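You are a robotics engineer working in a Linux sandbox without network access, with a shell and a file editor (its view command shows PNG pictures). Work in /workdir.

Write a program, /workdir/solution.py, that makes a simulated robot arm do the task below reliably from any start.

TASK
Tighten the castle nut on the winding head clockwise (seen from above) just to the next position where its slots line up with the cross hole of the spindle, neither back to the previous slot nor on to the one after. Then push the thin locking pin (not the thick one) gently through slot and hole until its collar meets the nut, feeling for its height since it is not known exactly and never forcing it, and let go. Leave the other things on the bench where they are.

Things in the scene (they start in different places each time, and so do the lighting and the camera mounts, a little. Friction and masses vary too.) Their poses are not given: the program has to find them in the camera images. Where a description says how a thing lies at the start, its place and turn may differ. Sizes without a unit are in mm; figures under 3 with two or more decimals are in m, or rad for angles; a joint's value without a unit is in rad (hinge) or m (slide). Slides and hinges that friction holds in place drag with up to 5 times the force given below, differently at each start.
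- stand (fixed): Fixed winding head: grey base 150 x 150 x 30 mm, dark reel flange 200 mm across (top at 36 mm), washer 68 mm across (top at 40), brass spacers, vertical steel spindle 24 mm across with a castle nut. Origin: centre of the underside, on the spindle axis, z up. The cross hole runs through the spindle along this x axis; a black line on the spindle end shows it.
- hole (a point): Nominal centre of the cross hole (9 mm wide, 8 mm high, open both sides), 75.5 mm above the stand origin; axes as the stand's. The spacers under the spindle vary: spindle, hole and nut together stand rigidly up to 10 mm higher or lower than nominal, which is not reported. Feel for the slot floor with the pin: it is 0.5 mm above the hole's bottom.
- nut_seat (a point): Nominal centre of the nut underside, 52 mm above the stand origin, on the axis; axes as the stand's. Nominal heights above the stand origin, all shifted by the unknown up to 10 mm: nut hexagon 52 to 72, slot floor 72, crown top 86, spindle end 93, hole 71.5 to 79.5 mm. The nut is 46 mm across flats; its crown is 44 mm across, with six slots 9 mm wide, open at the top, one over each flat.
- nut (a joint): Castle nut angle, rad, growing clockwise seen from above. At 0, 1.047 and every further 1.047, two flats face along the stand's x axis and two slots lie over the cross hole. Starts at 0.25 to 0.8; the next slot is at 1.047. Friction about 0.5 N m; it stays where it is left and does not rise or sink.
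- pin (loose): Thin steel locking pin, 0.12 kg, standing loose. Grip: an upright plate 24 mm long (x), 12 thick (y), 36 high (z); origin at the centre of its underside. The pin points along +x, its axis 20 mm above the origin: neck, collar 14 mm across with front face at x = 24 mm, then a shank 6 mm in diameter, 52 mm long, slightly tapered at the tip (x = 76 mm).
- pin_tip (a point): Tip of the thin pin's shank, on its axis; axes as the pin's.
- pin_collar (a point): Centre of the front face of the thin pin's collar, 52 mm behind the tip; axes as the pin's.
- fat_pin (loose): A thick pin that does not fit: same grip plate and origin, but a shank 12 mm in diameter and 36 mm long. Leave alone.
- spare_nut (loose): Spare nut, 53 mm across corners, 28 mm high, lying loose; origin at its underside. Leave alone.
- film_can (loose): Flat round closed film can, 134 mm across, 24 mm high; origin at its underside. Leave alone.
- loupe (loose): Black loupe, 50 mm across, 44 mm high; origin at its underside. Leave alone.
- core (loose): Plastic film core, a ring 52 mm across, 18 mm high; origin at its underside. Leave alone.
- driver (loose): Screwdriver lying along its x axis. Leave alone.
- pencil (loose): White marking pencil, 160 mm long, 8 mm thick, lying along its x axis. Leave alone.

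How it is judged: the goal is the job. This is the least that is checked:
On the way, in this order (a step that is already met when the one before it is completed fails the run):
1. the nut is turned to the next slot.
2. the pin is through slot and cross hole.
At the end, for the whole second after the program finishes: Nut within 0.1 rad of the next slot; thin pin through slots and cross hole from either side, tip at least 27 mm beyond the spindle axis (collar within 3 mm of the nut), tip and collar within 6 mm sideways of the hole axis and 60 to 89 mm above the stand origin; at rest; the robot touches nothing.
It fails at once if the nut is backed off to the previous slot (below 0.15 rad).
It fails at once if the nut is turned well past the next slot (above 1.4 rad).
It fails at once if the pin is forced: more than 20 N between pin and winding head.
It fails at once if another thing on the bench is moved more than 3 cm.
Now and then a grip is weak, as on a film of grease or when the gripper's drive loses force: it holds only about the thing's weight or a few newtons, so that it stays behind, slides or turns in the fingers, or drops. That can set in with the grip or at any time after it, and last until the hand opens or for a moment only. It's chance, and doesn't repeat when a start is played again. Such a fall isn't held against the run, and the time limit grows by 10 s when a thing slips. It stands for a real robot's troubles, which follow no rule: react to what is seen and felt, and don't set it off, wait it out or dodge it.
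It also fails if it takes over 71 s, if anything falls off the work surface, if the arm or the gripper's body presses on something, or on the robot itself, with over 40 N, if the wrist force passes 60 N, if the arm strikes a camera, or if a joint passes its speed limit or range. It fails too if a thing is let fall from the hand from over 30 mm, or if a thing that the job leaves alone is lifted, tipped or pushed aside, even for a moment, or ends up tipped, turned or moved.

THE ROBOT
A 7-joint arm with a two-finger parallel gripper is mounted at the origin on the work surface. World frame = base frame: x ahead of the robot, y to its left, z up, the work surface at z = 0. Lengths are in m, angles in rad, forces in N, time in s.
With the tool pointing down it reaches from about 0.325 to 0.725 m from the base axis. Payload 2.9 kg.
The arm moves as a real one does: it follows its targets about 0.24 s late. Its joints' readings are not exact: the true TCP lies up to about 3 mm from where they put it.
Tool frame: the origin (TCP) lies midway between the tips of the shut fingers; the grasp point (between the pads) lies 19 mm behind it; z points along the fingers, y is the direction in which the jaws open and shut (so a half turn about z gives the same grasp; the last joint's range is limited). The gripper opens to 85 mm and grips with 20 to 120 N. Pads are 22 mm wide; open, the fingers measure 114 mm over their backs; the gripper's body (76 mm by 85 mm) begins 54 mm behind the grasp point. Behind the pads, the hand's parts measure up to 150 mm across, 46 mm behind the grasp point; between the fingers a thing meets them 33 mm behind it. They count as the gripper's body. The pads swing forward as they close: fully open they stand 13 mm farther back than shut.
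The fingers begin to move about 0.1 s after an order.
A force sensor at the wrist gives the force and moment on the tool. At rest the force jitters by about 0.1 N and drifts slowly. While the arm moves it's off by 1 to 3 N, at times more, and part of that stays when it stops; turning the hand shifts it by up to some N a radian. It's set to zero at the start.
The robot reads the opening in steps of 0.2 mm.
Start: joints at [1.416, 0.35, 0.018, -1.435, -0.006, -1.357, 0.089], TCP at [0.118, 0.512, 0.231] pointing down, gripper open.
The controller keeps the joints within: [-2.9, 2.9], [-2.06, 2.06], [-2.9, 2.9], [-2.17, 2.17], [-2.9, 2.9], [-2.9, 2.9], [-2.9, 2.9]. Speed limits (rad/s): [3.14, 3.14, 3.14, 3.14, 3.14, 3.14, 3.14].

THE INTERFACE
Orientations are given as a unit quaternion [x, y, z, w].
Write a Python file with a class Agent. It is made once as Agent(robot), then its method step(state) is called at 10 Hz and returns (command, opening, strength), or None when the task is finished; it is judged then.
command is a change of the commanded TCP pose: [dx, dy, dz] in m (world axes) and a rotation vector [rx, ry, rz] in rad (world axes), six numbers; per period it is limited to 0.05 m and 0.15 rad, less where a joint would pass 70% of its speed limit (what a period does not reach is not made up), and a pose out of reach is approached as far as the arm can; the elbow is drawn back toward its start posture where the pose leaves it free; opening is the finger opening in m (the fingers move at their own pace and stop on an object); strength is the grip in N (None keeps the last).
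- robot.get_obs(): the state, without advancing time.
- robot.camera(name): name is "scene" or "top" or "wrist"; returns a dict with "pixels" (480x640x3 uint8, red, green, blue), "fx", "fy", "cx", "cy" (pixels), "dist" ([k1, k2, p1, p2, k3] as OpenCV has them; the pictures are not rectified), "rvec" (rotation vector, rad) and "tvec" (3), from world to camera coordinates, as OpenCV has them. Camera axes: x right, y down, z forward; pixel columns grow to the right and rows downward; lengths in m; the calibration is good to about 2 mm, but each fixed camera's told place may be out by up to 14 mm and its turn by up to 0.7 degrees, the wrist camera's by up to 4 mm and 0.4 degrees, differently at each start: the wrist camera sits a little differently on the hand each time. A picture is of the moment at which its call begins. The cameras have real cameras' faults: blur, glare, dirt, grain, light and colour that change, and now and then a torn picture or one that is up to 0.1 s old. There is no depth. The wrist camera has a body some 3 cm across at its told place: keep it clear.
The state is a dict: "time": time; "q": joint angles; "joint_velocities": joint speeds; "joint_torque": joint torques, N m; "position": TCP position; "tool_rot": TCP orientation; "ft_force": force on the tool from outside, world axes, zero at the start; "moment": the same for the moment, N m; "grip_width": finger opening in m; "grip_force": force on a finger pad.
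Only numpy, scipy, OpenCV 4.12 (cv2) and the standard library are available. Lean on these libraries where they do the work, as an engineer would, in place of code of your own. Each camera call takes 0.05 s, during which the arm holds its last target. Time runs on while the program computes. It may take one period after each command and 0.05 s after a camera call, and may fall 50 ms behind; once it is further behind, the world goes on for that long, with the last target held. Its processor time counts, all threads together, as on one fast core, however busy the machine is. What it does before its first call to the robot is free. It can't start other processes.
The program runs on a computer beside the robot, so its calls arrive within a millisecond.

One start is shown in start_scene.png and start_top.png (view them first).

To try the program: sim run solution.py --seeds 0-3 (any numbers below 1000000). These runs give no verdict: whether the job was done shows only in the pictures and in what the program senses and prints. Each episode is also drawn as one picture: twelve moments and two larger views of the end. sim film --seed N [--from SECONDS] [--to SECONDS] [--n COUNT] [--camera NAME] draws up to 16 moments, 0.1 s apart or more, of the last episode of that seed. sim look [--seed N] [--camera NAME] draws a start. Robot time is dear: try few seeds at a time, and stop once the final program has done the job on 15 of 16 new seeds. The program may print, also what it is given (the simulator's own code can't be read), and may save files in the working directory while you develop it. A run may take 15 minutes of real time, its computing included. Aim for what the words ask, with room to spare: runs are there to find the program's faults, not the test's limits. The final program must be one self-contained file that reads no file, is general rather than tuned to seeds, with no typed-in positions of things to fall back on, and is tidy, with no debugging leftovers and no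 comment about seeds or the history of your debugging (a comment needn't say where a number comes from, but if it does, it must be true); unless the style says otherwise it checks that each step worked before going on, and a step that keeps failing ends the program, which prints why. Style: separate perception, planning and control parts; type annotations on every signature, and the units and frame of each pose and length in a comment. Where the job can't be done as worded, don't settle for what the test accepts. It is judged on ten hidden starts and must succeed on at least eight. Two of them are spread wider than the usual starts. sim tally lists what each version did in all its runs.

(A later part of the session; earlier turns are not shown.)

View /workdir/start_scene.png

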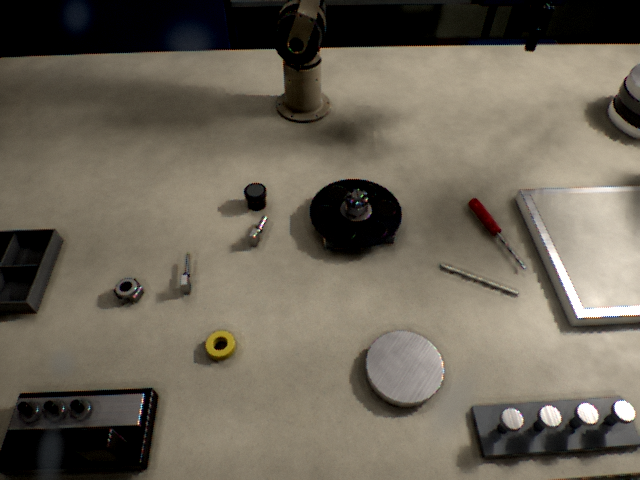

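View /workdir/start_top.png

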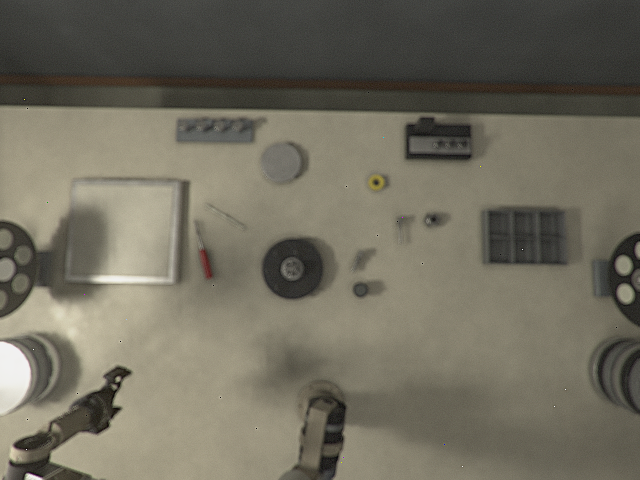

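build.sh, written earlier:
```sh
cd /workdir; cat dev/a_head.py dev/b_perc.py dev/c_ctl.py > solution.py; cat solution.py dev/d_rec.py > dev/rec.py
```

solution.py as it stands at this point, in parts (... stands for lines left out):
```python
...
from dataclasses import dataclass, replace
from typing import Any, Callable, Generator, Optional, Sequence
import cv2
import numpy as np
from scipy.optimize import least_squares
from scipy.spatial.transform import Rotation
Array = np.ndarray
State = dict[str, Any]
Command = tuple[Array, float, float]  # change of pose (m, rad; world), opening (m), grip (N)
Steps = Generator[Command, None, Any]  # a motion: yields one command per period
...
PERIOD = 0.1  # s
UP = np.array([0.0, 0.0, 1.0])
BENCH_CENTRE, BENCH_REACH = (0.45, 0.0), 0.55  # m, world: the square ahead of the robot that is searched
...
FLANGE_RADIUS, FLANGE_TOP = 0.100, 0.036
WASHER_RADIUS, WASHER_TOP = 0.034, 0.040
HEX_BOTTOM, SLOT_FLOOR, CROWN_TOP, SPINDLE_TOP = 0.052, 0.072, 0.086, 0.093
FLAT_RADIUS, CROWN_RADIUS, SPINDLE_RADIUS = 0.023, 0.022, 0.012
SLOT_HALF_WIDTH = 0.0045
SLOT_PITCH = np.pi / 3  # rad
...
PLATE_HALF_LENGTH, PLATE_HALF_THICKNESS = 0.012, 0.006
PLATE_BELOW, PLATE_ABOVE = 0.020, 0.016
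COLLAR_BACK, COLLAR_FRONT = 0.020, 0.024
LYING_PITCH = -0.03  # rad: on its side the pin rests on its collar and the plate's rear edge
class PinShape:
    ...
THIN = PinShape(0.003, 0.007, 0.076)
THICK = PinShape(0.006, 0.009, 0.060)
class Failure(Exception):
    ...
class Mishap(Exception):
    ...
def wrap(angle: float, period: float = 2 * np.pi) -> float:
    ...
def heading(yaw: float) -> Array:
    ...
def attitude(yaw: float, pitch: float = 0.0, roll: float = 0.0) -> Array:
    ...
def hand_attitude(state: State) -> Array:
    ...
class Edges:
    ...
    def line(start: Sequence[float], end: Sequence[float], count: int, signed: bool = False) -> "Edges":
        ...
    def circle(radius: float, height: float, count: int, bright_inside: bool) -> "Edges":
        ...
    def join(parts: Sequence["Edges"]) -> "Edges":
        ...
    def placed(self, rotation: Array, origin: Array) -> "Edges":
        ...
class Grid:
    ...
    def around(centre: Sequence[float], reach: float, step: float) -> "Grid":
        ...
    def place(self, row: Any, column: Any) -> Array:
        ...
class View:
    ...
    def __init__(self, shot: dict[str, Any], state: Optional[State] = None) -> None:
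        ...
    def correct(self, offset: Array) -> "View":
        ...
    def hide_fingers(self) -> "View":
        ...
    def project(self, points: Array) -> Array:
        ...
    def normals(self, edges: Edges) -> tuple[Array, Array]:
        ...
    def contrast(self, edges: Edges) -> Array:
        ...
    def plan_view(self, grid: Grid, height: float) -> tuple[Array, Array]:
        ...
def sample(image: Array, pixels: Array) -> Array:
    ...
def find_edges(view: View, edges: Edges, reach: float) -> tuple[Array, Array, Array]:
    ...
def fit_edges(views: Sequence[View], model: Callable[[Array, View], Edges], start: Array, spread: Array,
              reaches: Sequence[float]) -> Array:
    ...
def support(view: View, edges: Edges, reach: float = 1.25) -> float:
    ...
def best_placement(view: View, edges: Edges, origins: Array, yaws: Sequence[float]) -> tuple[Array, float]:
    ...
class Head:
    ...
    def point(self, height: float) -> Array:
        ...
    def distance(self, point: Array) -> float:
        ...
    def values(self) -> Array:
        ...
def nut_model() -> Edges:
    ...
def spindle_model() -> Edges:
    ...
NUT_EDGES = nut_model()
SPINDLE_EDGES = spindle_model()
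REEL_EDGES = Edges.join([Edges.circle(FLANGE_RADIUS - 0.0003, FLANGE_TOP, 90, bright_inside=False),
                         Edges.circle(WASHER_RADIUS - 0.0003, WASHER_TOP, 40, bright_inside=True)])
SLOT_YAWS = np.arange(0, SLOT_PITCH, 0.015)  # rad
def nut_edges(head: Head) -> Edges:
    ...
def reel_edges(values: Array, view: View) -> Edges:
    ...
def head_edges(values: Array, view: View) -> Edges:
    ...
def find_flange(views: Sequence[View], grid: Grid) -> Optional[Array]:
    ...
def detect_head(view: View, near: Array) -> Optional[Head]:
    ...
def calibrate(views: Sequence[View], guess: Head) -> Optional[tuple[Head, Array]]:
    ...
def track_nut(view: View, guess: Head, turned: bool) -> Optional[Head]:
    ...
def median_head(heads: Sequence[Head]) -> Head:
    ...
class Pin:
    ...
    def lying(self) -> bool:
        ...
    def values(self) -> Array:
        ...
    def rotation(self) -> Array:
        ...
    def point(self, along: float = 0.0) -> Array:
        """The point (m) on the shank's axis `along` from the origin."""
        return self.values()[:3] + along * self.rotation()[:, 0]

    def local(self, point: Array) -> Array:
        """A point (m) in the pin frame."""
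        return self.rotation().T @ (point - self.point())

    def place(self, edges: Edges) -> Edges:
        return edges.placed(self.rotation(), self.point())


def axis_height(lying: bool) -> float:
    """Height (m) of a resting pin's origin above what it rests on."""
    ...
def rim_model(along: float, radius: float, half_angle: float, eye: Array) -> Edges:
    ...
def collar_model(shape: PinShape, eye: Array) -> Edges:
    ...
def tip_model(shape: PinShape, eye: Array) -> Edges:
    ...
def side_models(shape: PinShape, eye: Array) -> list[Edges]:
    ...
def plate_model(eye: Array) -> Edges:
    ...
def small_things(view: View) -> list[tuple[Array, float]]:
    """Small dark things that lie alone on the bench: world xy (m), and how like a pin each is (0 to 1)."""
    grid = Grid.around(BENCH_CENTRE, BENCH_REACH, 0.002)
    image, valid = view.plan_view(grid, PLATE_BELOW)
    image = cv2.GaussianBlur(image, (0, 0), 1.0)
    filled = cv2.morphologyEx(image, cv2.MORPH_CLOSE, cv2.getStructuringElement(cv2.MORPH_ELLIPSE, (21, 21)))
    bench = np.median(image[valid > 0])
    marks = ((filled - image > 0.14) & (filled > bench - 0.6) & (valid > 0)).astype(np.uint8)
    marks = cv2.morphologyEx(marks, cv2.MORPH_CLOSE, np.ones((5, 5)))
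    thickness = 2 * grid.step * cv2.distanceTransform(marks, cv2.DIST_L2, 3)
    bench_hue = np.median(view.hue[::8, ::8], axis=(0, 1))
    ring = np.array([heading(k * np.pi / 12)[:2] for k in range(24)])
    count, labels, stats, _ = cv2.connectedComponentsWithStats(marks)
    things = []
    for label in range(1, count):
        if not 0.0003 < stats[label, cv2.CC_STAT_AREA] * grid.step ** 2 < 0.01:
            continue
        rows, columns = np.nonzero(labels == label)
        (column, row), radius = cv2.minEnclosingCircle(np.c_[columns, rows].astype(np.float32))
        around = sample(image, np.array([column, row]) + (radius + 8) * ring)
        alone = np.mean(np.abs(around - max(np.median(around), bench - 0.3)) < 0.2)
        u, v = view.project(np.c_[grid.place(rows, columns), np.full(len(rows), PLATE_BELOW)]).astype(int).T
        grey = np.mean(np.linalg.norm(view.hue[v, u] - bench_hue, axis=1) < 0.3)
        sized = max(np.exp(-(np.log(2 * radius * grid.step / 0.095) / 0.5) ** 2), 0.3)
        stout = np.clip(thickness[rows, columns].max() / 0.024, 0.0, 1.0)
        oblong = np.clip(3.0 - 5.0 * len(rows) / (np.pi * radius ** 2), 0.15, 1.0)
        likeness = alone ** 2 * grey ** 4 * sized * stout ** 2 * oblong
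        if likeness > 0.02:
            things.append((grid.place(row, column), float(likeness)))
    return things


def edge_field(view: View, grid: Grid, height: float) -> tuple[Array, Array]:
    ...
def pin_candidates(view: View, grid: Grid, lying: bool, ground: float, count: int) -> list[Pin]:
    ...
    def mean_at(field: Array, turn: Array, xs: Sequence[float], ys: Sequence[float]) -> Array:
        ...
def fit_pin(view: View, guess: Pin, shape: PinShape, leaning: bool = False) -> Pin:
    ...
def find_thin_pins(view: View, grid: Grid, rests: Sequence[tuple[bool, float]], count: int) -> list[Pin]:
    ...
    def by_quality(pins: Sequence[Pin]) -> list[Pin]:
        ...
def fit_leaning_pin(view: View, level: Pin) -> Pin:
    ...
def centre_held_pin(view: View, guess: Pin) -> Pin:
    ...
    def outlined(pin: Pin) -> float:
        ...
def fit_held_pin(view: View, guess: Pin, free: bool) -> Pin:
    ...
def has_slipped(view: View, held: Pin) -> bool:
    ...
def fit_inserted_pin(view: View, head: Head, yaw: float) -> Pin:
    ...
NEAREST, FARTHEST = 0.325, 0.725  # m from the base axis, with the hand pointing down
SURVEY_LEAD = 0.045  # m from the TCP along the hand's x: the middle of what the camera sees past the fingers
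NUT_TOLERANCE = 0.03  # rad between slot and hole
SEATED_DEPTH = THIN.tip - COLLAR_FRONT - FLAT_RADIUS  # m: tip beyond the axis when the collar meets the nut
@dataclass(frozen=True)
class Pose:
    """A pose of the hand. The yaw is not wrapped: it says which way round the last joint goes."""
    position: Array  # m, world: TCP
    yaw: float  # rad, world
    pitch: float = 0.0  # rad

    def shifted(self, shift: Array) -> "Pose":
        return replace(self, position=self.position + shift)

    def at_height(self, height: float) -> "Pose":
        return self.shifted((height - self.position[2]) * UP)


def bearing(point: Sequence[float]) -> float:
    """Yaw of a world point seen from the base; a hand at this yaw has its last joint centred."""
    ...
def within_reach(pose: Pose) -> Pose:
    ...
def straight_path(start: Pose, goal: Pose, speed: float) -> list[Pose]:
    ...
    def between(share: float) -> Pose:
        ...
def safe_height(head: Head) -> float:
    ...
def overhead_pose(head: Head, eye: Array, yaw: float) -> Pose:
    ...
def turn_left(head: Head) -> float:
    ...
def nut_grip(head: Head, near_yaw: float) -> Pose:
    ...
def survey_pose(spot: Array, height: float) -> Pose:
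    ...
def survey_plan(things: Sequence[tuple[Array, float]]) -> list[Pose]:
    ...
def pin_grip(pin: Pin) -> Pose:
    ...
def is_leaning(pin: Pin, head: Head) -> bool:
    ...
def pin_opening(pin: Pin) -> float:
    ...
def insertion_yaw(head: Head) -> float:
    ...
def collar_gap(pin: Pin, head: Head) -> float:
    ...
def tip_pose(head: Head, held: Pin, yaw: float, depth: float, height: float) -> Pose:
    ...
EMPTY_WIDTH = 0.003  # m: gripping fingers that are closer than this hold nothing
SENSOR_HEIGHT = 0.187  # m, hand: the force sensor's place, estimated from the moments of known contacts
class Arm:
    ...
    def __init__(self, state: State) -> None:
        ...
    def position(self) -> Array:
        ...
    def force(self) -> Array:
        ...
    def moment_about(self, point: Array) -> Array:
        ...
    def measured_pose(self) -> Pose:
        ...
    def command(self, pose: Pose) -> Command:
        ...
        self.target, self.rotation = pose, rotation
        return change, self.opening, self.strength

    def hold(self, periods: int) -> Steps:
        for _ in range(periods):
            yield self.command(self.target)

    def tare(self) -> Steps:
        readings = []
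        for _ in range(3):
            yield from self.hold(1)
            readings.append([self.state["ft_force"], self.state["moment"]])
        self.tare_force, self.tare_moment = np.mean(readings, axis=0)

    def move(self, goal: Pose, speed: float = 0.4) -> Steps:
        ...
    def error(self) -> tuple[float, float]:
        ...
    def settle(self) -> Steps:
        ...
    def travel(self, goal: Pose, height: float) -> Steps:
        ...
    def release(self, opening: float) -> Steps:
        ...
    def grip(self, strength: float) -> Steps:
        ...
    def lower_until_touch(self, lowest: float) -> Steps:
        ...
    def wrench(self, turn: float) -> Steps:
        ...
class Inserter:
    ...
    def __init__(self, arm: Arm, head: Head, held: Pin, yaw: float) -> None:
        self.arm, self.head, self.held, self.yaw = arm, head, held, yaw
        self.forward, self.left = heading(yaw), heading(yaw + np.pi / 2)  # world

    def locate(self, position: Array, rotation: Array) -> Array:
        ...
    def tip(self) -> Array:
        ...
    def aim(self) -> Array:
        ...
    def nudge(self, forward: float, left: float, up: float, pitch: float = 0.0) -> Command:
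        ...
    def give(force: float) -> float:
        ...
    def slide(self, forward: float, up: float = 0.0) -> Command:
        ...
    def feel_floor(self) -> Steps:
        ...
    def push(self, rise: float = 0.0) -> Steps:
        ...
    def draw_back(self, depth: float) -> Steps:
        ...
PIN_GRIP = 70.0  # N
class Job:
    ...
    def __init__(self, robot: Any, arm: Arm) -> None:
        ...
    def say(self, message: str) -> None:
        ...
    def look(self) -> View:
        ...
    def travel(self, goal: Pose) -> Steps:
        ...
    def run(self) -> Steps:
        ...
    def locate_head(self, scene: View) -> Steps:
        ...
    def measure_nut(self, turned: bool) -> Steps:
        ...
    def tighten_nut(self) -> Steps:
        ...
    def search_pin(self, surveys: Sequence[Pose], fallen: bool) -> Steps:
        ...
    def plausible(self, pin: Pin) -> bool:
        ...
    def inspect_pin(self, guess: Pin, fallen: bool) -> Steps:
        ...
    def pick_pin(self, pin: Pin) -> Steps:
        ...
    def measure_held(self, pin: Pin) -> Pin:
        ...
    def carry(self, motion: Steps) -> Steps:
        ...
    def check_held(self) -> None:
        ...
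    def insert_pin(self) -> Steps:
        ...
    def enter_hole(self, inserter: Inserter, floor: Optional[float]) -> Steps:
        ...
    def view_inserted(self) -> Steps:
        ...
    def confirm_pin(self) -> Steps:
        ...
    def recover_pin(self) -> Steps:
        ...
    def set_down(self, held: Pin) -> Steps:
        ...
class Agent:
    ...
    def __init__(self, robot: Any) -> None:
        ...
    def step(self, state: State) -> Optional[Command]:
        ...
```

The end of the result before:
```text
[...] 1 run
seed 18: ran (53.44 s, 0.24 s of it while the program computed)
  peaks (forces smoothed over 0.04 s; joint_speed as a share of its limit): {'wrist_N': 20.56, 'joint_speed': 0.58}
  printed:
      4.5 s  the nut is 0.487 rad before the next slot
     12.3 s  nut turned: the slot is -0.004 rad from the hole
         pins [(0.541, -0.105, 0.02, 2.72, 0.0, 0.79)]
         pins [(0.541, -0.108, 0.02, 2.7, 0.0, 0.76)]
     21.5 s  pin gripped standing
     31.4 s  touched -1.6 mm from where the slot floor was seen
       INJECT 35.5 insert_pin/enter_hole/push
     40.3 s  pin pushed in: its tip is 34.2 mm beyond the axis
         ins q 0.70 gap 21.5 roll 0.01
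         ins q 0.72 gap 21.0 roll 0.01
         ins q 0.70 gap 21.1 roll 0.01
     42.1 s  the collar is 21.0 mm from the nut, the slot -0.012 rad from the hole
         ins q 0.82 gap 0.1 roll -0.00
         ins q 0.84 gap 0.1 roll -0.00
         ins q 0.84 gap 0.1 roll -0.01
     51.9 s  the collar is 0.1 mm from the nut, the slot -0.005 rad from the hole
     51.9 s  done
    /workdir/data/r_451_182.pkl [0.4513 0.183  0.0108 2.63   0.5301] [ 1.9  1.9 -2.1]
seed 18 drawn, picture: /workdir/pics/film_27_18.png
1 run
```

```bash
cd /workdir; wc -l solution.py; awk 'length>120{print FILENAME": "FNR": "length}' solution.py; sed -n '1,230p' solution.py
```

```bash
cd /workdir; sed -n '/^# The job/,$p' solution.py; python3 - <<'E'
import ast,re
src=open('solution.py').read(); t=ast.parse(src)
for n in ast.walk(t):
    if isinstance(n,ast.FunctionDef):
        if n.returns is None or any(a.annotation is None and a.arg!='self' for a in n.args.args): print('unannotated',n.name)
        if len(re.findall(r'\b'+n.name+r'\b',src))<2: print('unused',n.name)
for m in set(re.findall(r'\b[A-Z][A-Z_]{2,}\b',src)):
    if len(re.findall(r'\b'+m+r'\b',src))<2: print('unused',m)
E
```

```text
1384 solution.py
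"""Tighten a castle nut to its next slot and lock it with the thin pin.

Units are m, rad, N and s throughout. Frames:
  world  robot base: x ahead, y left, z up, bench at z = 0
  hand   origin at the TCP, x toward the wrist camera's side, y along the jaws, z back up the fingers
  pin    origin on the shank's axis inside the grip plate, x toward the tip, z up when it stands
A yaw is a turn about z, counter-clockwise seen from above; a positive pitch then dips the x axis.

The parts: perception fits edge models of the things to the pictures, planning turns their poses
into poses of the hand, control moves the arm and feels for contact, and Job runs the steps.
"""
from dataclasses import dataclass, replace
from typing import Any, Callable, Generator, Optional, Sequence

import cv2
import numpy as np
from scipy.optimize import least_squares
from scipy.spatial.transform import Rotation

Array = np.ndarray
State = dict[str, Any]
Command = tuple[Array, float, float]  # change of pose (m, rad; world), opening (m), grip (N)
Steps = Generator[Command, None, Any]  # a motion: yields one command per period

cv2.setNumThreads(1)

PERIOD = 0.1  # s
UP = np.array([0.0, 0.0, 1.0])
BENCH_CENTRE, BENCH_REACH = (0.45, 0.0), 0.55  # m, world: the square ahead of the robot that is searched

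# Winding head (m). Heights are above the bench; those of nut and spindle are nominal.
FLANGE_RADIUS, FLANGE_TOP = 0.100, 0.036
WASHER_RADIUS, WASHER_TOP = 0.034, 0.040
HEX_BOTTOM, SLOT_FLOOR, CROWN_TOP, SPINDLE_TOP = 0.052, 0.072, 0.086, 0.093
FLAT_RADIUS, CROWN_RADIUS, SPINDLE_RADIUS = 0.023, 0.022, 0.012
SLOT_HALF_WIDTH = 0.0045
SLOT_PITCH = np.pi / 3  # rad

# Pins (m, pin frame).
PLATE_HALF_LENGTH, PLATE_HALF_THICKNESS = 0.012, 0.006
PLATE_BELOW, PLATE_ABOVE = 0.020, 0.016
COLLAR_BACK, COLLAR_FRONT = 0.020, 0.024
LYING_PITCH = -0.03  # rad: on its side the pin rests on its collar and the plate's rear edge


@dataclass(frozen=True)
class PinShape:
    """What tells the two pins apart (m, pin frame)."""
    shank_radius: float
    collar_radius: float
    tip: float


THIN = PinShape(0.003, 0.007, 0.076)
THICK = PinShape(0.006, 0.009, 0.060)


class Failure(Exception):
    """A step of the job could not be done."""


class Mishap(Exception):
    """The pin slipped, fell or would not go in; it has to be gripped afresh."""


def wrap(angle: float, period: float = 2 * np.pi) -> float:
    """The equivalent angle (rad) nearest to zero."""
    return (angle + period / 2) % period - period / 2


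def heading(yaw: float) -> Array:
    """Horizontal unit vector (world) of a yaw."""
    return np.array([np.cos(yaw), np.sin(yaw), 0.0])


def attitude(yaw: float, pitch: float = 0.0, roll: float = 0.0) -> Array:
    """Rotation matrix of a yaw, pitch and roll (rad)."""
    return Rotation.from_euler("ZYX", [yaw, pitch, roll]).as_matrix()


def hand_attitude(state: State) -> Array:
    """Measured rotation from the hand frame to the world."""
    return Rotation.from_quat(state["tool_rot"]).as_matrix() @ np.diag([1.0, -1.0, -1.0])


# ======================================================================================
# Perception
# ======================================================================================

@dataclass
class Edges:
    """Samples along the edges of a model."""
    points: Array  # (n, 3) m
    tangents: Array  # (n, 3) unit vectors
    signed: Array  # (n,) True where the left side, seen from above, is known to be the brighter

    @staticmethod
    def line(start: Sequence[float], end: Sequence[float], count: int, signed: bool = False) -> "Edges":
        a, b = np.array(start, float), np.array(end, float)
        share = (np.arange(count)[:, None] + 0.5) / count
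        tangent = (b - a) / np.linalg.norm(b - a)
        return Edges(a + share * (b - a), np.tile(tangent, (count, 1)), np.full(count, signed))

    @staticmethod
    def circle(radius: float, height: float, count: int, bright_inside: bool) -> "Edges":
        angle = np.arange(count) * 2 * np.pi / count
        c, s, zero = np.cos(angle), np.sin(angle), np.zeros(count)
        tangents = np.c_[-s, c, zero] * (1 if bright_inside else -1)
        return Edges(np.c_[radius * c, radius * s, zero + height], tangents, np.full(count, True))

    @staticmethod
    def join(parts: Sequence["Edges"]) -> "Edges":
        return Edges(np.vstack([e.points for e in parts]), np.vstack([e.tangents for e in parts]),
                     np.concatenate([e.signed for e in parts]))

    def placed(self, rotation: Array, origin: Array) -> "Edges":
        return Edges(self.points @ rotation.T + origin, self.tangents @ rotation.T, self.signed)


@dataclass(frozen=True)
class Grid:
    """A square raster in a level plane: columns along world x, rows along world y."""
    x0: float  # m, world
    y0: float  # m, world
    step: float  # m
    size: int

    @staticmethod
    def around(centre: Sequence[float], reach: float, step: float) -> "Grid":
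        half = int(round(reach / step))
        return Grid(centre[0] - half * step, centre[1] - half * step, step, 2 * half + 1)

    def place(self, row: Any, column: Any) -> Array:
        """World xy (m) of cells."""
        return np.stack([self.x0 + column * self.step, self.y0 + row * self.step], -1)


class View:
    """One undistorted picture, with the pose it was taken from."""

    def __init__(self, shot: dict[str, Any], state: Optional[State] = None) -> None:
        """`state` is the robot's state for a wrist picture, None for a fixed camera."""
        self.matrix = np.array([[shot["fx"], 0, shot["cx"]], [0, shot["fy"], shot["cy"]], [0, 0, 1]])
        grey = np.log(cv2.cvtColor(shot["pixels"], cv2.COLOR_RGB2GRAY).astype(np.float32) + 25)
        maps = cv2.initUndistortRectifyMap(self.matrix, np.asarray(shot["dist"], float), None, self.matrix,
                                           grey.shape[::-1], cv2.CV_32FC1)
        grey = cv2.remap(grey, *maps, cv2.INTER_LINEAR, borderMode=cv2.BORDER_REPLICATE)
        self.image = cv2.GaussianBlur(grey, (0, 0), 0.6)  # log brightness
        colour = np.log(cv2.blur(shot["pixels"], (5, 5)).astype(np.float32) + 25)
        self.hue = colour[..., ::2] - colour[..., 1:2]  # log of red and of blue over green
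        self.valid = np.pad(np.ones_like(grey)[5:-5, 5:-5], 5)  # 1 where the picture is of use
        self.rotation = Rotation.from_rotvec(shot["rvec"]).as_matrix()  # world to camera
        self.told_eye = -self.rotation.T @ np.asarray(shot["tvec"])  # m, world
        self.eye = self.told_eye  # m, world
        self.hand = np.eye(3)  # hand to world
        self.tcp = np.zeros(3)  # m, world
        if state is not None:
            self.hand = hand_attitude(state)
            self.tcp = np.array(state["position"])

    def correct(self, offset: Array) -> "View":
        """Apply the error of the wrist camera's told place (m, hand)."""
        self.eye = self.told_eye + self.hand @ offset
        return self

    def hide_fingers(self) -> "View":
        """Ignore the rows in which the fingers appear."""
        row = self.project(self.tcp + self.hand @ np.array([0.016, 0.0, 0.0]))[1]
        self.valid[int(row):] = 0
        return self

    def project(self, points: Array) -> Array:
        """Pixels (..., 2) of world points (..., 3)."""
        ray = (points - self.eye) @ (self.matrix @ self.rotation).T
        return ray[..., :2] / np.maximum(ray[..., 2:], 1e-6)

    def normals(self, edges: Edges) -> tuple[Array, Array]:
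        """Pixels of world edge samples and the unit normals toward their left side."""
        pixels = self.project(edges.points)
        along = self.project(edges.points + 1e-4 * edges.tangents) - pixels
        along /= np.linalg.norm(along, axis=-1, keepdims=True) + 1e-12
        return pixels, np.stack([along[..., 1], -along[..., 0]], -1)

    def contrast(self, edges: Edges) -> Array:
        """How well each world edge sample is borne out by the picture, 0 to 1 (negative: reversed)."""
        pixels, normals = self.normals(edges)
        step = sample(self.image, pixels + normals) - sample(self.image, pixels - normals)
        step = np.where(edges.signed, step, np.abs(step))
        return step / (np.abs(step) + 0.1) * sample(self.valid, pixels)

    def plan_view(self, grid: Grid, height: float) -> tuple[Array, Array]:
        """The picture and its validity as seen from above on the level plane at `height` (m)."""
        plane = np.array([[grid.step, 0, grid.x0], [0, grid.step, grid.y0], [0, 0, height]])
        plane[:, 2] -= self.eye
        warp = self.matrix @ self.rotation @ plane
        flags = cv2.INTER_LINEAR | cv2.WARP_INVERSE_MAP
        size = (grid.size, grid.size)
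        return (cv2.warpPerspective(self.image, warp, size, flags=flags, borderMode=cv2.BORDER_REPLICATE),
                cv2.warpPerspective(self.valid, warp, size, flags=flags))


def sample(image: Array, pixels: Array) -> Array:
    """Bilinear samples of an image at pixels (..., 2); zero outside."""
    where = pixels.astype(np.float32).reshape(-1, pixels.shape[-2], 2)
    return cv2.remap(image, where, None, cv2.INTER_LINEAR).reshape(pixels.shape[:-1])


def find_edges(view: View, edges: Edges, reach: float) -> tuple[Array, Array, Array]:
    """Search `reach` pixels across each world edge sample: found pixels, normals and weights."""
    pixels, normals = view.normals(edges)
    shifts = np.arange(-reach - 1, reach + 1.01, 0.25)
    profile = sample(view.image, pixels[:, None] + shifts[:, None] * normals[:, None])
    slope, shifts = profile[:, 6:] - profile[:, :-6], shifts[3:-3]
    slope = np.where(edges.signed[:, None], slope, np.abs(slope))
    middle = slope[:, 1:-1]
    peaks = np.where((middle >= slope[:, :-2]) & (middle > slope[:, 2:]), np.maximum(middle, 0), 0)
    best = np.argmax(peaks * np.exp(-(shifts[1:-1] / reach) ** 2), axis=1)
    strength = peaks[np.arange(len(best)), best]
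    weights = strength ** 2 / (strength ** 2 + 0.05 ** 2) * (sample(view.valid, pixels) > 0.99)
    return pixels + shifts[1:-1][best, None] * normals, normals, weights


def fit_edges(views: Sequence[View], model: Callable[[Array, View], Edges], start: Array, spread: Array,
              reaches: Sequence[float]) -> Array:
    """Adjust a model's parameters until its world edges lie on those in the pictures.

    `spread` says how far each parameter may plausibly be from `start`; zero holds it.
    There is one round for each search range in `reaches` (pixels).
    """
    free = np.eye(len(start))[spread > 0] * spread
```

```text
# The job
# ======================================================================================

PIN_GRIP = 70.0  # N


class Job:
    """The steps of the task, each checked before the next."""

    def __init__(self, robot: Any, arm: Arm) -> None:
        self.robot, self.arm = robot, arm
        self.camera_offset = np.zeros(3)  # m, hand: error of the wrist camera's told place
        self.eye = np.zeros(3)  # m, hand: the wrist camera
        self.head = Head(0.0, 0.0, 0.0, 0.0, 0.0)
        self.held: Optional[Pin] = None  # hand frame: the pin as it was gripped
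        self.last_held_at = np.zeros(3)  # m, world: TCP when the pin was last known to be in the fingers
        self.rest: Optional[Pose] = None  # where the pin was last taken from the bench

    def say(self, message: str) -> None:
        print(f"{self.arm.state['time']:5.1f} s  {message}")

    def look(self) -> View:
        state = self.robot.get_obs()
        return View(self.robot.camera("wrist"), state).correct(self.camera_offset)

    def travel(self, goal: Pose) -> Steps:
        yield from self.arm.travel(goal, safe_height(self.head))

    def run(self) -> Steps:
        scene = View(self.robot.camera("scene"))
        yield from self.locate_head(scene)
        yield from self.tighten_nut()
        pin = yield from self.search_pin(survey_plan(small_things(scene)), fallen=False)
        for _ in range(4):
            try:
                if pin is not None:
                    yield from self.pick_pin(pin)
                    yield from self.insert_pin()
                yield from self.confirm_pin()
                return
            except Mishap as mishap:
                self.say(str(mishap))
                pin = yield from self.recover_pin()
        raise Failure("the pin could not be put in")

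    # ---- The nut ----

    def locate_head(self, scene: View) -> Steps:
        """Find the head, then measure it and the wrist camera's offset from two sides."""
        arm = self.arm
        for _ in range(3):
            near = find_flange([scene, View(self.robot.camera("top"))], Grid.around(BENCH_CENTRE, BENCH_REACH, 0.006))
            if near is not None:
                break
            scene = View(self.robot.camera("scene"))
        else:
            raise Failure("the winding head is not to be seen")
        yaw = arm.target.yaw
        yield from arm.travel(within_reach(Pose(np.r_[near, 0.17] - 0.01 * heading(yaw), yaw)), 0.0)
        first = []
        for _ in range(6):
            view = self.look().hide_fingers()
            head = detect_head(view, near)
            if head is not None:
                first.append((view, head))
            if len(first) == 2:
                break
            yield from arm.hold(1)
        else:
            raise Failure("the wrist camera does not make out the nut")
        self.head, self.eye = head, view.hand.T @ (view.eye - view.tcp)
        yield from self.travel(overhead_pose(head, self.eye, yaw - np.copysign(1.4, yaw - bearing(near))))
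        for attempt in range(4):
            fit = calibrate([first[0][0], first[1][0], self.look().hide_fingers(), self.look().hide_fingers()],
                            first[attempt % 2][1])
            if fit is not None:
                self.head, self.camera_offset = fit
                return
            yield from arm.hold(1)
        raise Failure("the views of the winding head do not agree")

    def measure_nut(self, turned: bool) -> Steps:
        """Update the head from three wrist pictures; `turned` if the nut may have any angle."""
        heads = []
        for _ in range(8):
            head = track_nut(self.look(), self.head, turned)
            if head is not None:
                heads.append(head)
            if len(heads) == 3:
                self.head = median_head(heads)
                return
            yield from self.arm.hold(1)
        raise Failure("the wrist camera does not make out the nut")

    def tighten_nut(self) -> Steps:
        arm = self.arm
        yield from self.measure_nut(turned=True)
        self.say(f"the nut is {turn_left(self.head):.3f} rad before the next slot")
        for _ in range(4):
            turn = turn_left(self.head)
            grip = nut_grip(self.head, arm.target.yaw)
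            arm.opening = 0.068
            yield from self.travel(grip.at_height(safe_height(self.head)))
            yield from arm.move(grip, 0.15)
            yield from arm.settle()
            yield from arm.wrench(turn + np.copysign(0.005, turn))  # the grip twists a little under load
            yield from arm.release(0.068)
            yield from self.travel(overhead_pose(self.head, self.eye, arm.target.yaw))
            yield from self.measure_nut(turned=True)
            self.say(f"nut turned: the slot is {turn_left(self.head):+.3f} rad from the hole")
            if abs(turn_left(self.head)) < NUT_TOLERANCE:
                return
        raise Failure("the nut's slot does not come to lie over the hole")

    # ---- Getting the pin ----

    def search_pin(self, surveys: Sequence[Pose], fallen: bool) -> Steps:
        """Look from one pose after another. Returns the thin pin's world pose, with the hand above it."""
        rests = [(False, 0.0), (True, 0.0), (False, FLANGE_TOP), (True, FLANGE_TOP)] if fallen else [(False, 0.0)]
        for survey in surveys:
            self.arm.opening = 0.085
            yield from self.travel(survey)
            view = self.look().hide_fingers()
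            grid = Grid.around(survey.position + SURVEY_LEAD * heading(survey.yaw), 0.2, 0.00125)
            guesses = [pin for pin in find_thin_pins(view, grid, rests, 4 if fallen else 8) if self.plausible(pin)]
            for guess in guesses[:2]:
                pin = yield from self.inspect_pin(guess, fallen)
                if pin is not None:
                    return pin
        raise Failure("the thin pin is not to be found")

    def plausible(self, pin: Pin) -> bool:
        """Whether a pin could rest at this world pose and be gripped there."""
        distance, on_flange = self.head.distance(pin.point()), pin.z > FLANGE_TOP
        in_reach = NEAREST - 0.03 < np.hypot(pin.x, pin.y) < FARTHEST + 0.02
        return in_reach and (0.055 < distance < FLANGE_RADIUS + 0.03 if on_flange else distance > FLANGE_RADIUS)

    def inspect_pin(self, guess: Pin, fallen: bool) -> Steps:
        """Take a close look from above. Returns the pin's world pose, or None if it is not the thin pin."""
        self.arm.opening = pin_opening(guess)
        grip = pin_grip(guess)
        height = guess.z + 0.045 if self.head.distance(guess.point()) > FLANGE_RADIUS else safe_height(self.head)
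        hover = Pose(grip.position, grip.yaw).at_height(height)
        if self.arm.target.position[2] < height and np.linalg.norm((hover.position - self.arm.position)[:2]) < 0.01:
            yield from self.arm.travel(hover, height)
        else:
            yield from self.travel(hover)
        ground = guess.z - axis_height(guess.lying)
        rests = [(False, ground), (True, ground)] if fallen else [(guess.lying, ground)]
        for _ in range(3):
            view = self.look()
            pins = find_thin_pins(view, Grid.around(guess.point(), 0.02, 0.00075), rests, 2)
            if fallen:
                tilted = fit_leaning_pin(view, pins[0] if pins else guess)
                pins.append(replace(tilted, quality=tilted.quality - 0.05))
            pin = max(pins, key=lambda p: p.quality, default=None)
            if pin is not None and pin.quality > (0.55 if fallen else 0.6):
                return pin
            yield from self.arm.hold(1)
        return None

    def pick_pin(self, pin: Pin) -> Steps:
        arm, grip = self.arm, pin_grip(pin)
        grip = replace(grip, yaw=arm.target.yaw + wrap(grip.yaw - arm.target.yaw))
        self.last_held_at = grip.position
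        leaning = self.rest is not None and is_leaning(pin, self.head)
        if pin.z < FLANGE_TOP and not leaning:
            self.rest = Pose(grip.position, grip.yaw)
        yield from arm.release(pin_opening(pin))
        yield from arm.move(grip.at_height(arm.target.position[2]), 0.1)
        if pin.lying:
            yield from arm.move(grip.shifted(0.008 * UP), 0.1)
            yield from arm.settle()
            yield from arm.lower_until_touch(grip.position[2] - 0.008)
            yield from arm.move(arm.target.shifted(0.003 * UP))
        else:
            yield from arm.move(grip, 0.12)
        yield from arm.settle()
        yield from arm.grip(PIN_GRIP)
        self.held = None
        width = PLATE_BELOW + PLATE_ABOVE if pin.lying else 2 * PLATE_HALF_THICKNESS
        if abs(arm.state["grip_width"] - width) > 0.004:
            yield from arm.release(pin_opening(pin))
            raise Mishap("the fingers did not close on the plate")
        self.held = self.measure_held(pin)
        if leaning:
            raise Mishap("the pin was leaning and has to be stood up")
        self.say(f"pin gripped {'lying' if pin.lying else 'standing'}")
        yield from self.carry(arm.move(arm.target.shifted(0.04 * UP), 0.12))
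        yield from self.carry(arm.hold(3))
        self.check_held()

    def measure_held(self, pin: Pin) -> Pin:
        """Pose in the hand frame of the pin just gripped at the world pose `pin`."""
        hand = hand_attitude(self.arm.state)
        x, _, z = hand.T @ (pin.point() - self.arm.position)
        pitch = pin.pitch - self.arm.measured_pose().pitch
        roll = np.copysign(np.pi / 2, pin.roll) if pin.lying else 0.0
        centred = Pin(x, -np.sin(roll) * (PLATE_BELOW - PLATE_ABOVE) / 2, z, 0.0, pitch, roll)
        views = [self.look() for _ in range(3)]
        fits = [fit_held_pin(view, centre_held_pin(view, centred), free=False) for view in views]
        return Pin(*np.median([[*fit.values(), fit.quality] for fit in fits], axis=0))

    def carry(self, motion: Steps) -> Steps:
        """Run a motion, and stop it if the pin leaves the fingers."""
        for command in motion:
            yield command
            if self.arm.state["grip_width"] < EMPTY_WIDTH:
                raise Mishap("the pin fell from the fingers")
            self.last_held_at = self.arm.position

    def check_held(self) -> None:
        if all(has_slipped(self.look(), self.held) for _ in range(3)):
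            raise Mishap("the pin has slipped in the fingers")

    # ---- Putting it in ----

    def insert_pin(self) -> Steps:
        """Carry the pin to the slot, put it in and let go."""
        arm = self.arm
        for attempt in range(2):
            yaw = insertion_yaw(self.head)
            above = tip_pose(self.head, self.held, yaw, -0.021, CROWN_TOP - SLOT_FLOOR + 0.007)
            yield from self.carry(arm.travel(above, above.position[2]) if attempt else self.travel(above))
            self.check_held()
            yield from self.measure_nut(turned=False)
            inserter = Inserter(arm, self.head, self.held, yaw)
            floor = yield from inserter.feel_floor()
            if floor is None or floor < 0.009:
                break
            self.say("the tip touches the crown")
        else:
            raise Mishap("the tip does not find the slot")
        depth = yield from self.enter_hole(inserter, floor)
        for _ in range(2):
            if depth > SEATED_DEPTH - 0.003:
                break
            self.say(f"the pin sticks with its tip {depth * 1e3:+.1f} mm from the axis")
            yield from inserter.draw_back(depth - 0.002)
            depth = yield from inserter.push()
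        if depth < (SEATED_DEPTH - 0.003 if floor is None else SPINDLE_RADIUS / 2):
            yield from inserter.draw_back(-0.018)
            raise Mishap("the pin does not go through the hole")
        self.say(f"pin pushed in: its tip is {depth * 1e3:.1f} mm beyond the axis")
        yield from arm.release(pin_opening(self.held))
        self.held = None

    def enter_hole(self, inserter: Inserter, floor: Optional[float]) -> Steps:
        """Push from a touch at the height `floor` (m), feeling again if the tip misses. Returns its depth (m)."""
        for retries_left in (2, 1, 0):
            if floor is None:
                self.say("the slot floor was not felt: the pin may be tilting in the fingers")
                self.check_held()
            else:
                self.say(f"touched {floor * 1e3:+.1f} mm from where the slot floor was seen")
            depth = yield from inserter.push(0.004 if floor is None else 0.0)
            if depth > 0.003 - SPINDLE_RADIUS:
                return depth
            yield from inserter.draw_back(-0.016)
            if floor is None or not retries_left:
                break
            floor = yield from inserter.feel_floor()
        raise Mishap("the tip does not find the hole")

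    def view_inserted(self) -> Steps:
        """Look down on the hole. Returns the world pose of the pin in it, or None."""
        yaw = insertion_yaw(self.head)
        yield from self.travel(Pose(self.head.point(0.0) - 0.06 * heading(yaw), yaw).at_height(safe_height(self.head)))
        yield from self.measure_nut(turned=False)
        pins = [fit_inserted_pin(self.look(), self.head, yaw) for _ in range(3)]
        pin = max(pins, key=lambda p: p.quality)
        return pin if pin.quality > 0.62 and collar_gap(pin, self.head) > -0.0018 else None

    def confirm_pin(self) -> Steps:
        """See that the pin is home, and push it on if it is not."""
        arm = self.arm
        for _ in range(3):
            pin = yield from self.view_inserted()
            if pin is None:
                raise Mishap("the pin is not in the hole")
            gap = collar_gap(pin, self.head)
            self.say(f"the collar is {gap * 1e3:.1f} mm from the nut, the slot {turn_left(self.head):+.3f} rad "
                     "from the hole")
            if gap < 0.0015:
                return
            yaw = insertion_yaw(self.head)
            grip = Pose(pin_grip(pin).position, yaw)
            yield from arm.release(pin_opening(pin))
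            yield from self.travel(grip)
            yield from arm.tare()
            yield from arm.grip(20.0)
            x, y, z = hand_attitude(arm.state).T @ (pin.point() - arm.position)
            yield from Inserter(arm, self.head, Pin(x, y, z, 0.0, 0.0, pin.roll), yaw).push()
            yield from arm.release(pin_opening(pin))
        raise Failure("the pin's collar does not come up to the nut")

    def recover_pin(self) -> Steps:
        """Get ready to grip the pin afresh. Returns its world pose, or None if it hangs in the hole."""
        arm, held = self.arm, self.held
        self.held = None
        if held is not None and arm.state["grip_width"] > EMPTY_WIDTH:
            try:
                yield from self.carry(self.set_down(held))
                place = Pin(*self.rest.position[:2], axis_height(held.lying), self.rest.yaw, 0.0, held.roll)
                pin = yield from self.inspect_pin(place, fallen=False)
                if pin is not None:
                    return pin
            except Mishap as mishap:
                self.say(str(mishap))
        spot = self.last_held_at
        if self.head.distance(spot) < FLANGE_RADIUS + 0.01:
            arm.opening = 0.052
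            pin = yield from self.view_inserted()
            if pin is not None and self.head.distance(pin.point()) < THIN.tip + SPINDLE_RADIUS / 2:
                return None
        things = small_things(View(self.robot.camera("scene")))
        things.sort(key=lambda thing: np.linalg.norm(thing[0] - spot[:2]))
        surveys = [survey_pose(spot[:2], 0.17), *(survey_pose(place, 0.14) for place, _ in things[:5])]
        return (yield from self.search_pin(surveys, fallen=True))

    def set_down(self, held: Pin) -> Steps:
        """Put the pin back where it stood, feeling for the bench, and let go."""
        arm = self.arm
        height = axis_height(held.lying) - held.z
        above = self.rest.at_height(height + 0.028)
        if np.linalg.norm((above.position - arm.position)[:2]) > 0.01:
            yield from self.travel(above)
        else:
            yield from arm.travel(above, 0.0)
        yield from arm.lower_until_touch(max(height - 0.002, 0.002))
        yield from arm.release(pin_opening(held))


class Agent:
    """Steps through the job, one command per period."""

    def __init__(self, robot: Any) -> None:
        self.arm = Arm(robot.get_obs())
        self.job = Job(robot, self.arm)
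        self.steps = self.job.run()

    def step(self, state: State) -> Optional[Command]:
        self.arm.state = state
        try:
            return next(self.steps)
        except StopIteration:
            self.job.say("done")
        except Failure as failure:
            self.job.say(f"giving up: {failure}")
        return None
unused MORPH_ELLIPSE
unused WARP_INVERSE_MAP
unused CC_STAT_AREA
unused CROWN_RADIUS
```

```bash
cd /workdir; python3 - <<'E'
exec(open('dev/ed.py').read())
rep(A,"FLAT_RADIUS, CROWN_RADIUS, SPINDLE_RADIUS = 0.023, 0.022, 0.012","FLAT_RADIUS, SPINDLE_RADIUS = 0.023, 0.012")
rep(C,"            self.arm.opening = 0.085\n            yield from self.travel(survey)","            yield from self.travel(survey)")
rep(B,"        u, v = view.project(np.c_[grid.place(rows, columns), np.full(len(rows), PLATE_BELOW)]).astype(int).T\n",
"        pixels = view.project(np.c_[grid.place(rows, columns), np.full(len(rows), PLATE_BELOW)])\n        u, v = np.clip(pixels, 0, np.array(view.image.shape[::-1]) - 1).astype(int).T\n")
def doc(p,sig,text,ind=8): rep(p,sig+"\n",sig+"\n"+" "*ind+'"""'+text+'"""\n')
doc(B,'count: int, signed: bool = False) -> "Edges":',"A straight edge between two points (m, the model's frame).")
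doc(B,'bright_inside: bool) -> "Edges":',"A level circle about the model's z axis (m).")
doc(B,'origin: Array) -> "Edges":',"The edges in a frame in which the model has this rotation and origin (m).")
doc(B,'step: float) -> "Grid":',"A raster that extends `reach` (m) each way from a world xy (m).")
doc(B,"    def place(self, edges: Edges) -> Edges:","Edges of the pin frame, moved to this pose.")
doc(C,'def shifted(self, shift: Array) -> "Pose":',"The pose moved by `shift` (m, world).")
doc(C,'def at_height(self, height: float) -> "Pose":',"The pose with the TCP at `height` (m, world).")
doc(C,"    def tare(self) -> Steps:","Stand still and take the present force and moment as zero.")
doc(C,"    def look(self) -> View:","A wrist picture, corrected for the camera's offset.")
doc(C,"    def travel(self, goal: Pose) -> Steps:","Go to a world pose, passing above everything.")
doc(C,"    def tighten_nut(self) -> Steps:","Turn the nut until a picture shows its next slot over the hole.")
doc(C,"    def pick_pin(self, pin: Pin) -> Steps:","Grip the pin at its world pose from right above, lift it and see that it is held.")
doc(C,"    def check_held(self) -> None:","Raise a Mishap if three pictures in a row show that the pin has slipped.")
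rep(C,'"""Put the pin back where it stood, feeling for the bench, and let go."""','"""Put the held pin (hand frame) back where it stood, feeling for the bench, and let go."""')
rep(C,"PIN_GRIP = 70.0  # N\n","PIN_GRIP = 70.0  # N\nNUT_OPENING = 0.068  # m: passes the nut's corners\n")
rep(C,"arm.opening = 0.068","arm.opening = NUT_OPENING"); rep(C,"arm.release(0.068)","arm.release(NUT_OPENING)")
rep(C,"self.head = Head(0.0, 0.0, 0.0, 0.0, 0.0)\n","self.head: Head  # set by locate_head\n")
rep(C,"self.rest: Optional[Pose] = None  # where","self.rest: Optional[Pose] = None  # world: where")
rep(C,"        self.arm, self.head, self.held, self.yaw = arm, head, held, yaw\n",'        """`held` is the pin\'s pose in the hand frame and `yaw` (rad, world) the direction to push in."""\n        self.arm, self.head, self.held, self.yaw = arm, head, held, yaw\n')
E
sh dev/build.sh; awk 'length>120' solution.py; sed -n '/^# Planning/,/^# The job/p' solution.py | grep -c . ; sim run solution.py --seeds 100-107
```

```text
305
seed 100: ran (41.14 s, 0.34 s of it while the program computed)
  peaks (forces smoothed over 0.04 s; joint_speed as a share of its limit): {'wrist_N': 17.92, 'joint_speed': 0.46}
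  printed:
      5.0 s  the nut is 0.460 rad before the next slot
     12.8 s  nut turned: the slot is -0.000 rad from the hole
     20.5 s  pin gripped standing
     30.4 s  touched -1.8 mm from where the slot floor was seen
     37.5 s  pin pushed in: its tip is 29.3 mm beyond the axis
     39.6 s  the collar is 0.9 mm from the nut, the slot +0.007 rad from the hole
     39.6 s  done
seed 101: ran (42.32 s, 0.32 s of it while the program computed)
  peaks (forces smoothed over 0.04 s; joint_speed as a share of its limit): {'wrist_N': 18.06, 'joint_speed': 0.53}
  printed:
      5.4 s  the nut is 0.279 rad before the next slot
     12.7 s  nut turned: the slot is +0.003 rad from the hole
     22.4 s  pin gripped standing
     31.7 s  touched -1.1 mm from where the slot floor was seen
     38.8 s  pin pushed in: its tip is 28.6 mm beyond the axis
     40.8 s  the collar is 0.5 mm from the nut, the slot -0.009 rad from the hole
     40.8 s  done
seed 102: ran (40.33 s, 0.33 s of it while the program computed)
  peaks (forces smoothed over 0.04 s; joint_speed as a share of its limit): {'wrist_N': 19.14, 'joint_speed': 0.52}
  printed:
      5.1 s  the nut is 0.544 rad before the next slot
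     13.0 s  nut turned: the slot is -0.006 rad from the hole
     19.9 s  pin gripped standing
     29.8 s  touched -1.3 mm from where the slot floor was seen
     36.9 s  pin pushed in: its tip is 28.8 mm beyond the axis
     38.8 s  the collar is 0.6 mm from the nut, the slot +0.003 rad from the hole
     38.8 s  done
seed 103: ran (40.55 s, 0.35 s of it while the program computed)
  peaks (forces smoothed over 0.04 s; joint_speed as a share of its limit): {'wrist_N': 20.3, 'joint_speed': 0.54}
  printed:
      4.8 s  the nut is 0.739 rad before the next slot
     13.5 s  nut turned: the slot is -0.017 rad from the hole
     19.9 s  pin gripped standing
     30.1 s  touched -0.8 mm from where the slot floor was seen
     37.0 s  pin pushed in: its tip is 27.9 mm beyond the axis
     39.0 s  the collar is 0.3 mm from the nut, the slot -0.008 rad from the hole
     39.0 s  done
seed 104: ran (40.17 s, 0.37 s of it while the program computed)
  peaks (forces smoothed over 0.04 s; joint_speed as a share of its limit): {'wrist_N': 17.59, 'joint_speed': 0.45}
  printed:
      4.9 s  the nut is 0.379 rad before the next slot
     12.5 s  nut turned: the slot is -0.000 rad from the hole
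     19.7 s  pin gripped standing
     29.6 s  touched -1.3 mm from where the slot floor was seen
     36.7 s  pin pushed in: its tip is 29.0 mm beyond the axis
     38.7 s  the collar is 0.8 mm from the nut, the slot +0.002 rad from the hole
     38.7 s  done
seed 105: ran (42.34 s, 0.34 s of it while the program computed)
  peaks (forces smoothed over 0.04 s; joint_speed as a share of its limit): {'wrist_N': 14.46, 'joint_speed': 0.5}
  printed:
      5.0 s  the nut is 0.682 rad before the next slot
     13.1 s  nut turned: the slot is -0.002 rad from the hole
     22.3 s  pin gripped standing
     31.7 s  touched -1.4 mm from where the slot floor was seen
     38.9 s  pin pushed in: its tip is 29.2 mm beyond the axis
     40.8 s  the collar is 0.6 mm from the nut, the slot +0.006 rad from the hole
     40.8 s  done
seed 106: ran (46.18 s, 0.78 s of it while the program computed)
  peaks (forces smoothed over 0.04 s; joint_speed as a share of its limit): {'wrist_N': 17.33, 'joint_speed': 0.49}
  printed:
      5.1 s  the nut is 0.724 rad before the next slot
     13.4 s  nut turned: the slot is -0.000 rad from the hole
     26.0 s  pin gripped standing
     35.9 s  touched -2.2 mm from where the slot floor was seen
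     42.8 s  pin pushed in: its tip is 28.5 mm beyond the axis
     44.7 s  the collar is 0.6 mm from the nut, the slot -0.002 rad from the hole
     44.7 s  done
seed 107: ran (42.15 s, 0.35 s of it while the program computed)
  peaks (forces smoothed over 0.04 s; joint_speed as a share of its limit): {'wrist_N': 17.69, 'joint_speed': 0.45}
  printed:
      5.3 s  the nut is 0.753 rad before the next slot
     14.4 s  nut turned: the slot is +0.012 rad from the hole
     20.9 s  pin gripped standing
     31.6 s  touched -1.8 mm from where the slot floor was seen
     38.6 s  pin pushed in: its tip is 28.5 mm beyond the axis
     40.6 s  the collar is 0.0 mm from the nut, the slot +0.006 rad from the hole
     40.6 s  done
seed 100 drawn, picture: /workdir/pics/film_35_100.png
seed 101 drawn, picture: /workdir/pics/film_35_101.png
seed 102 drawn, picture: /workdir/pics/film_35_102.png
seed 103 drawn, picture: /workdir/pics/film_35_103.png
seed 104 drawn, picture: /workdir/pics/film_35_104.png
seed 105 drawn, picture: /workdir/pics/film_35_105.png
seed 106 drawn, picture: /workdir/pics/film_35_106.png
seed 107 drawn, picture: /workdir/pics/film_35_107.png
8 run
```

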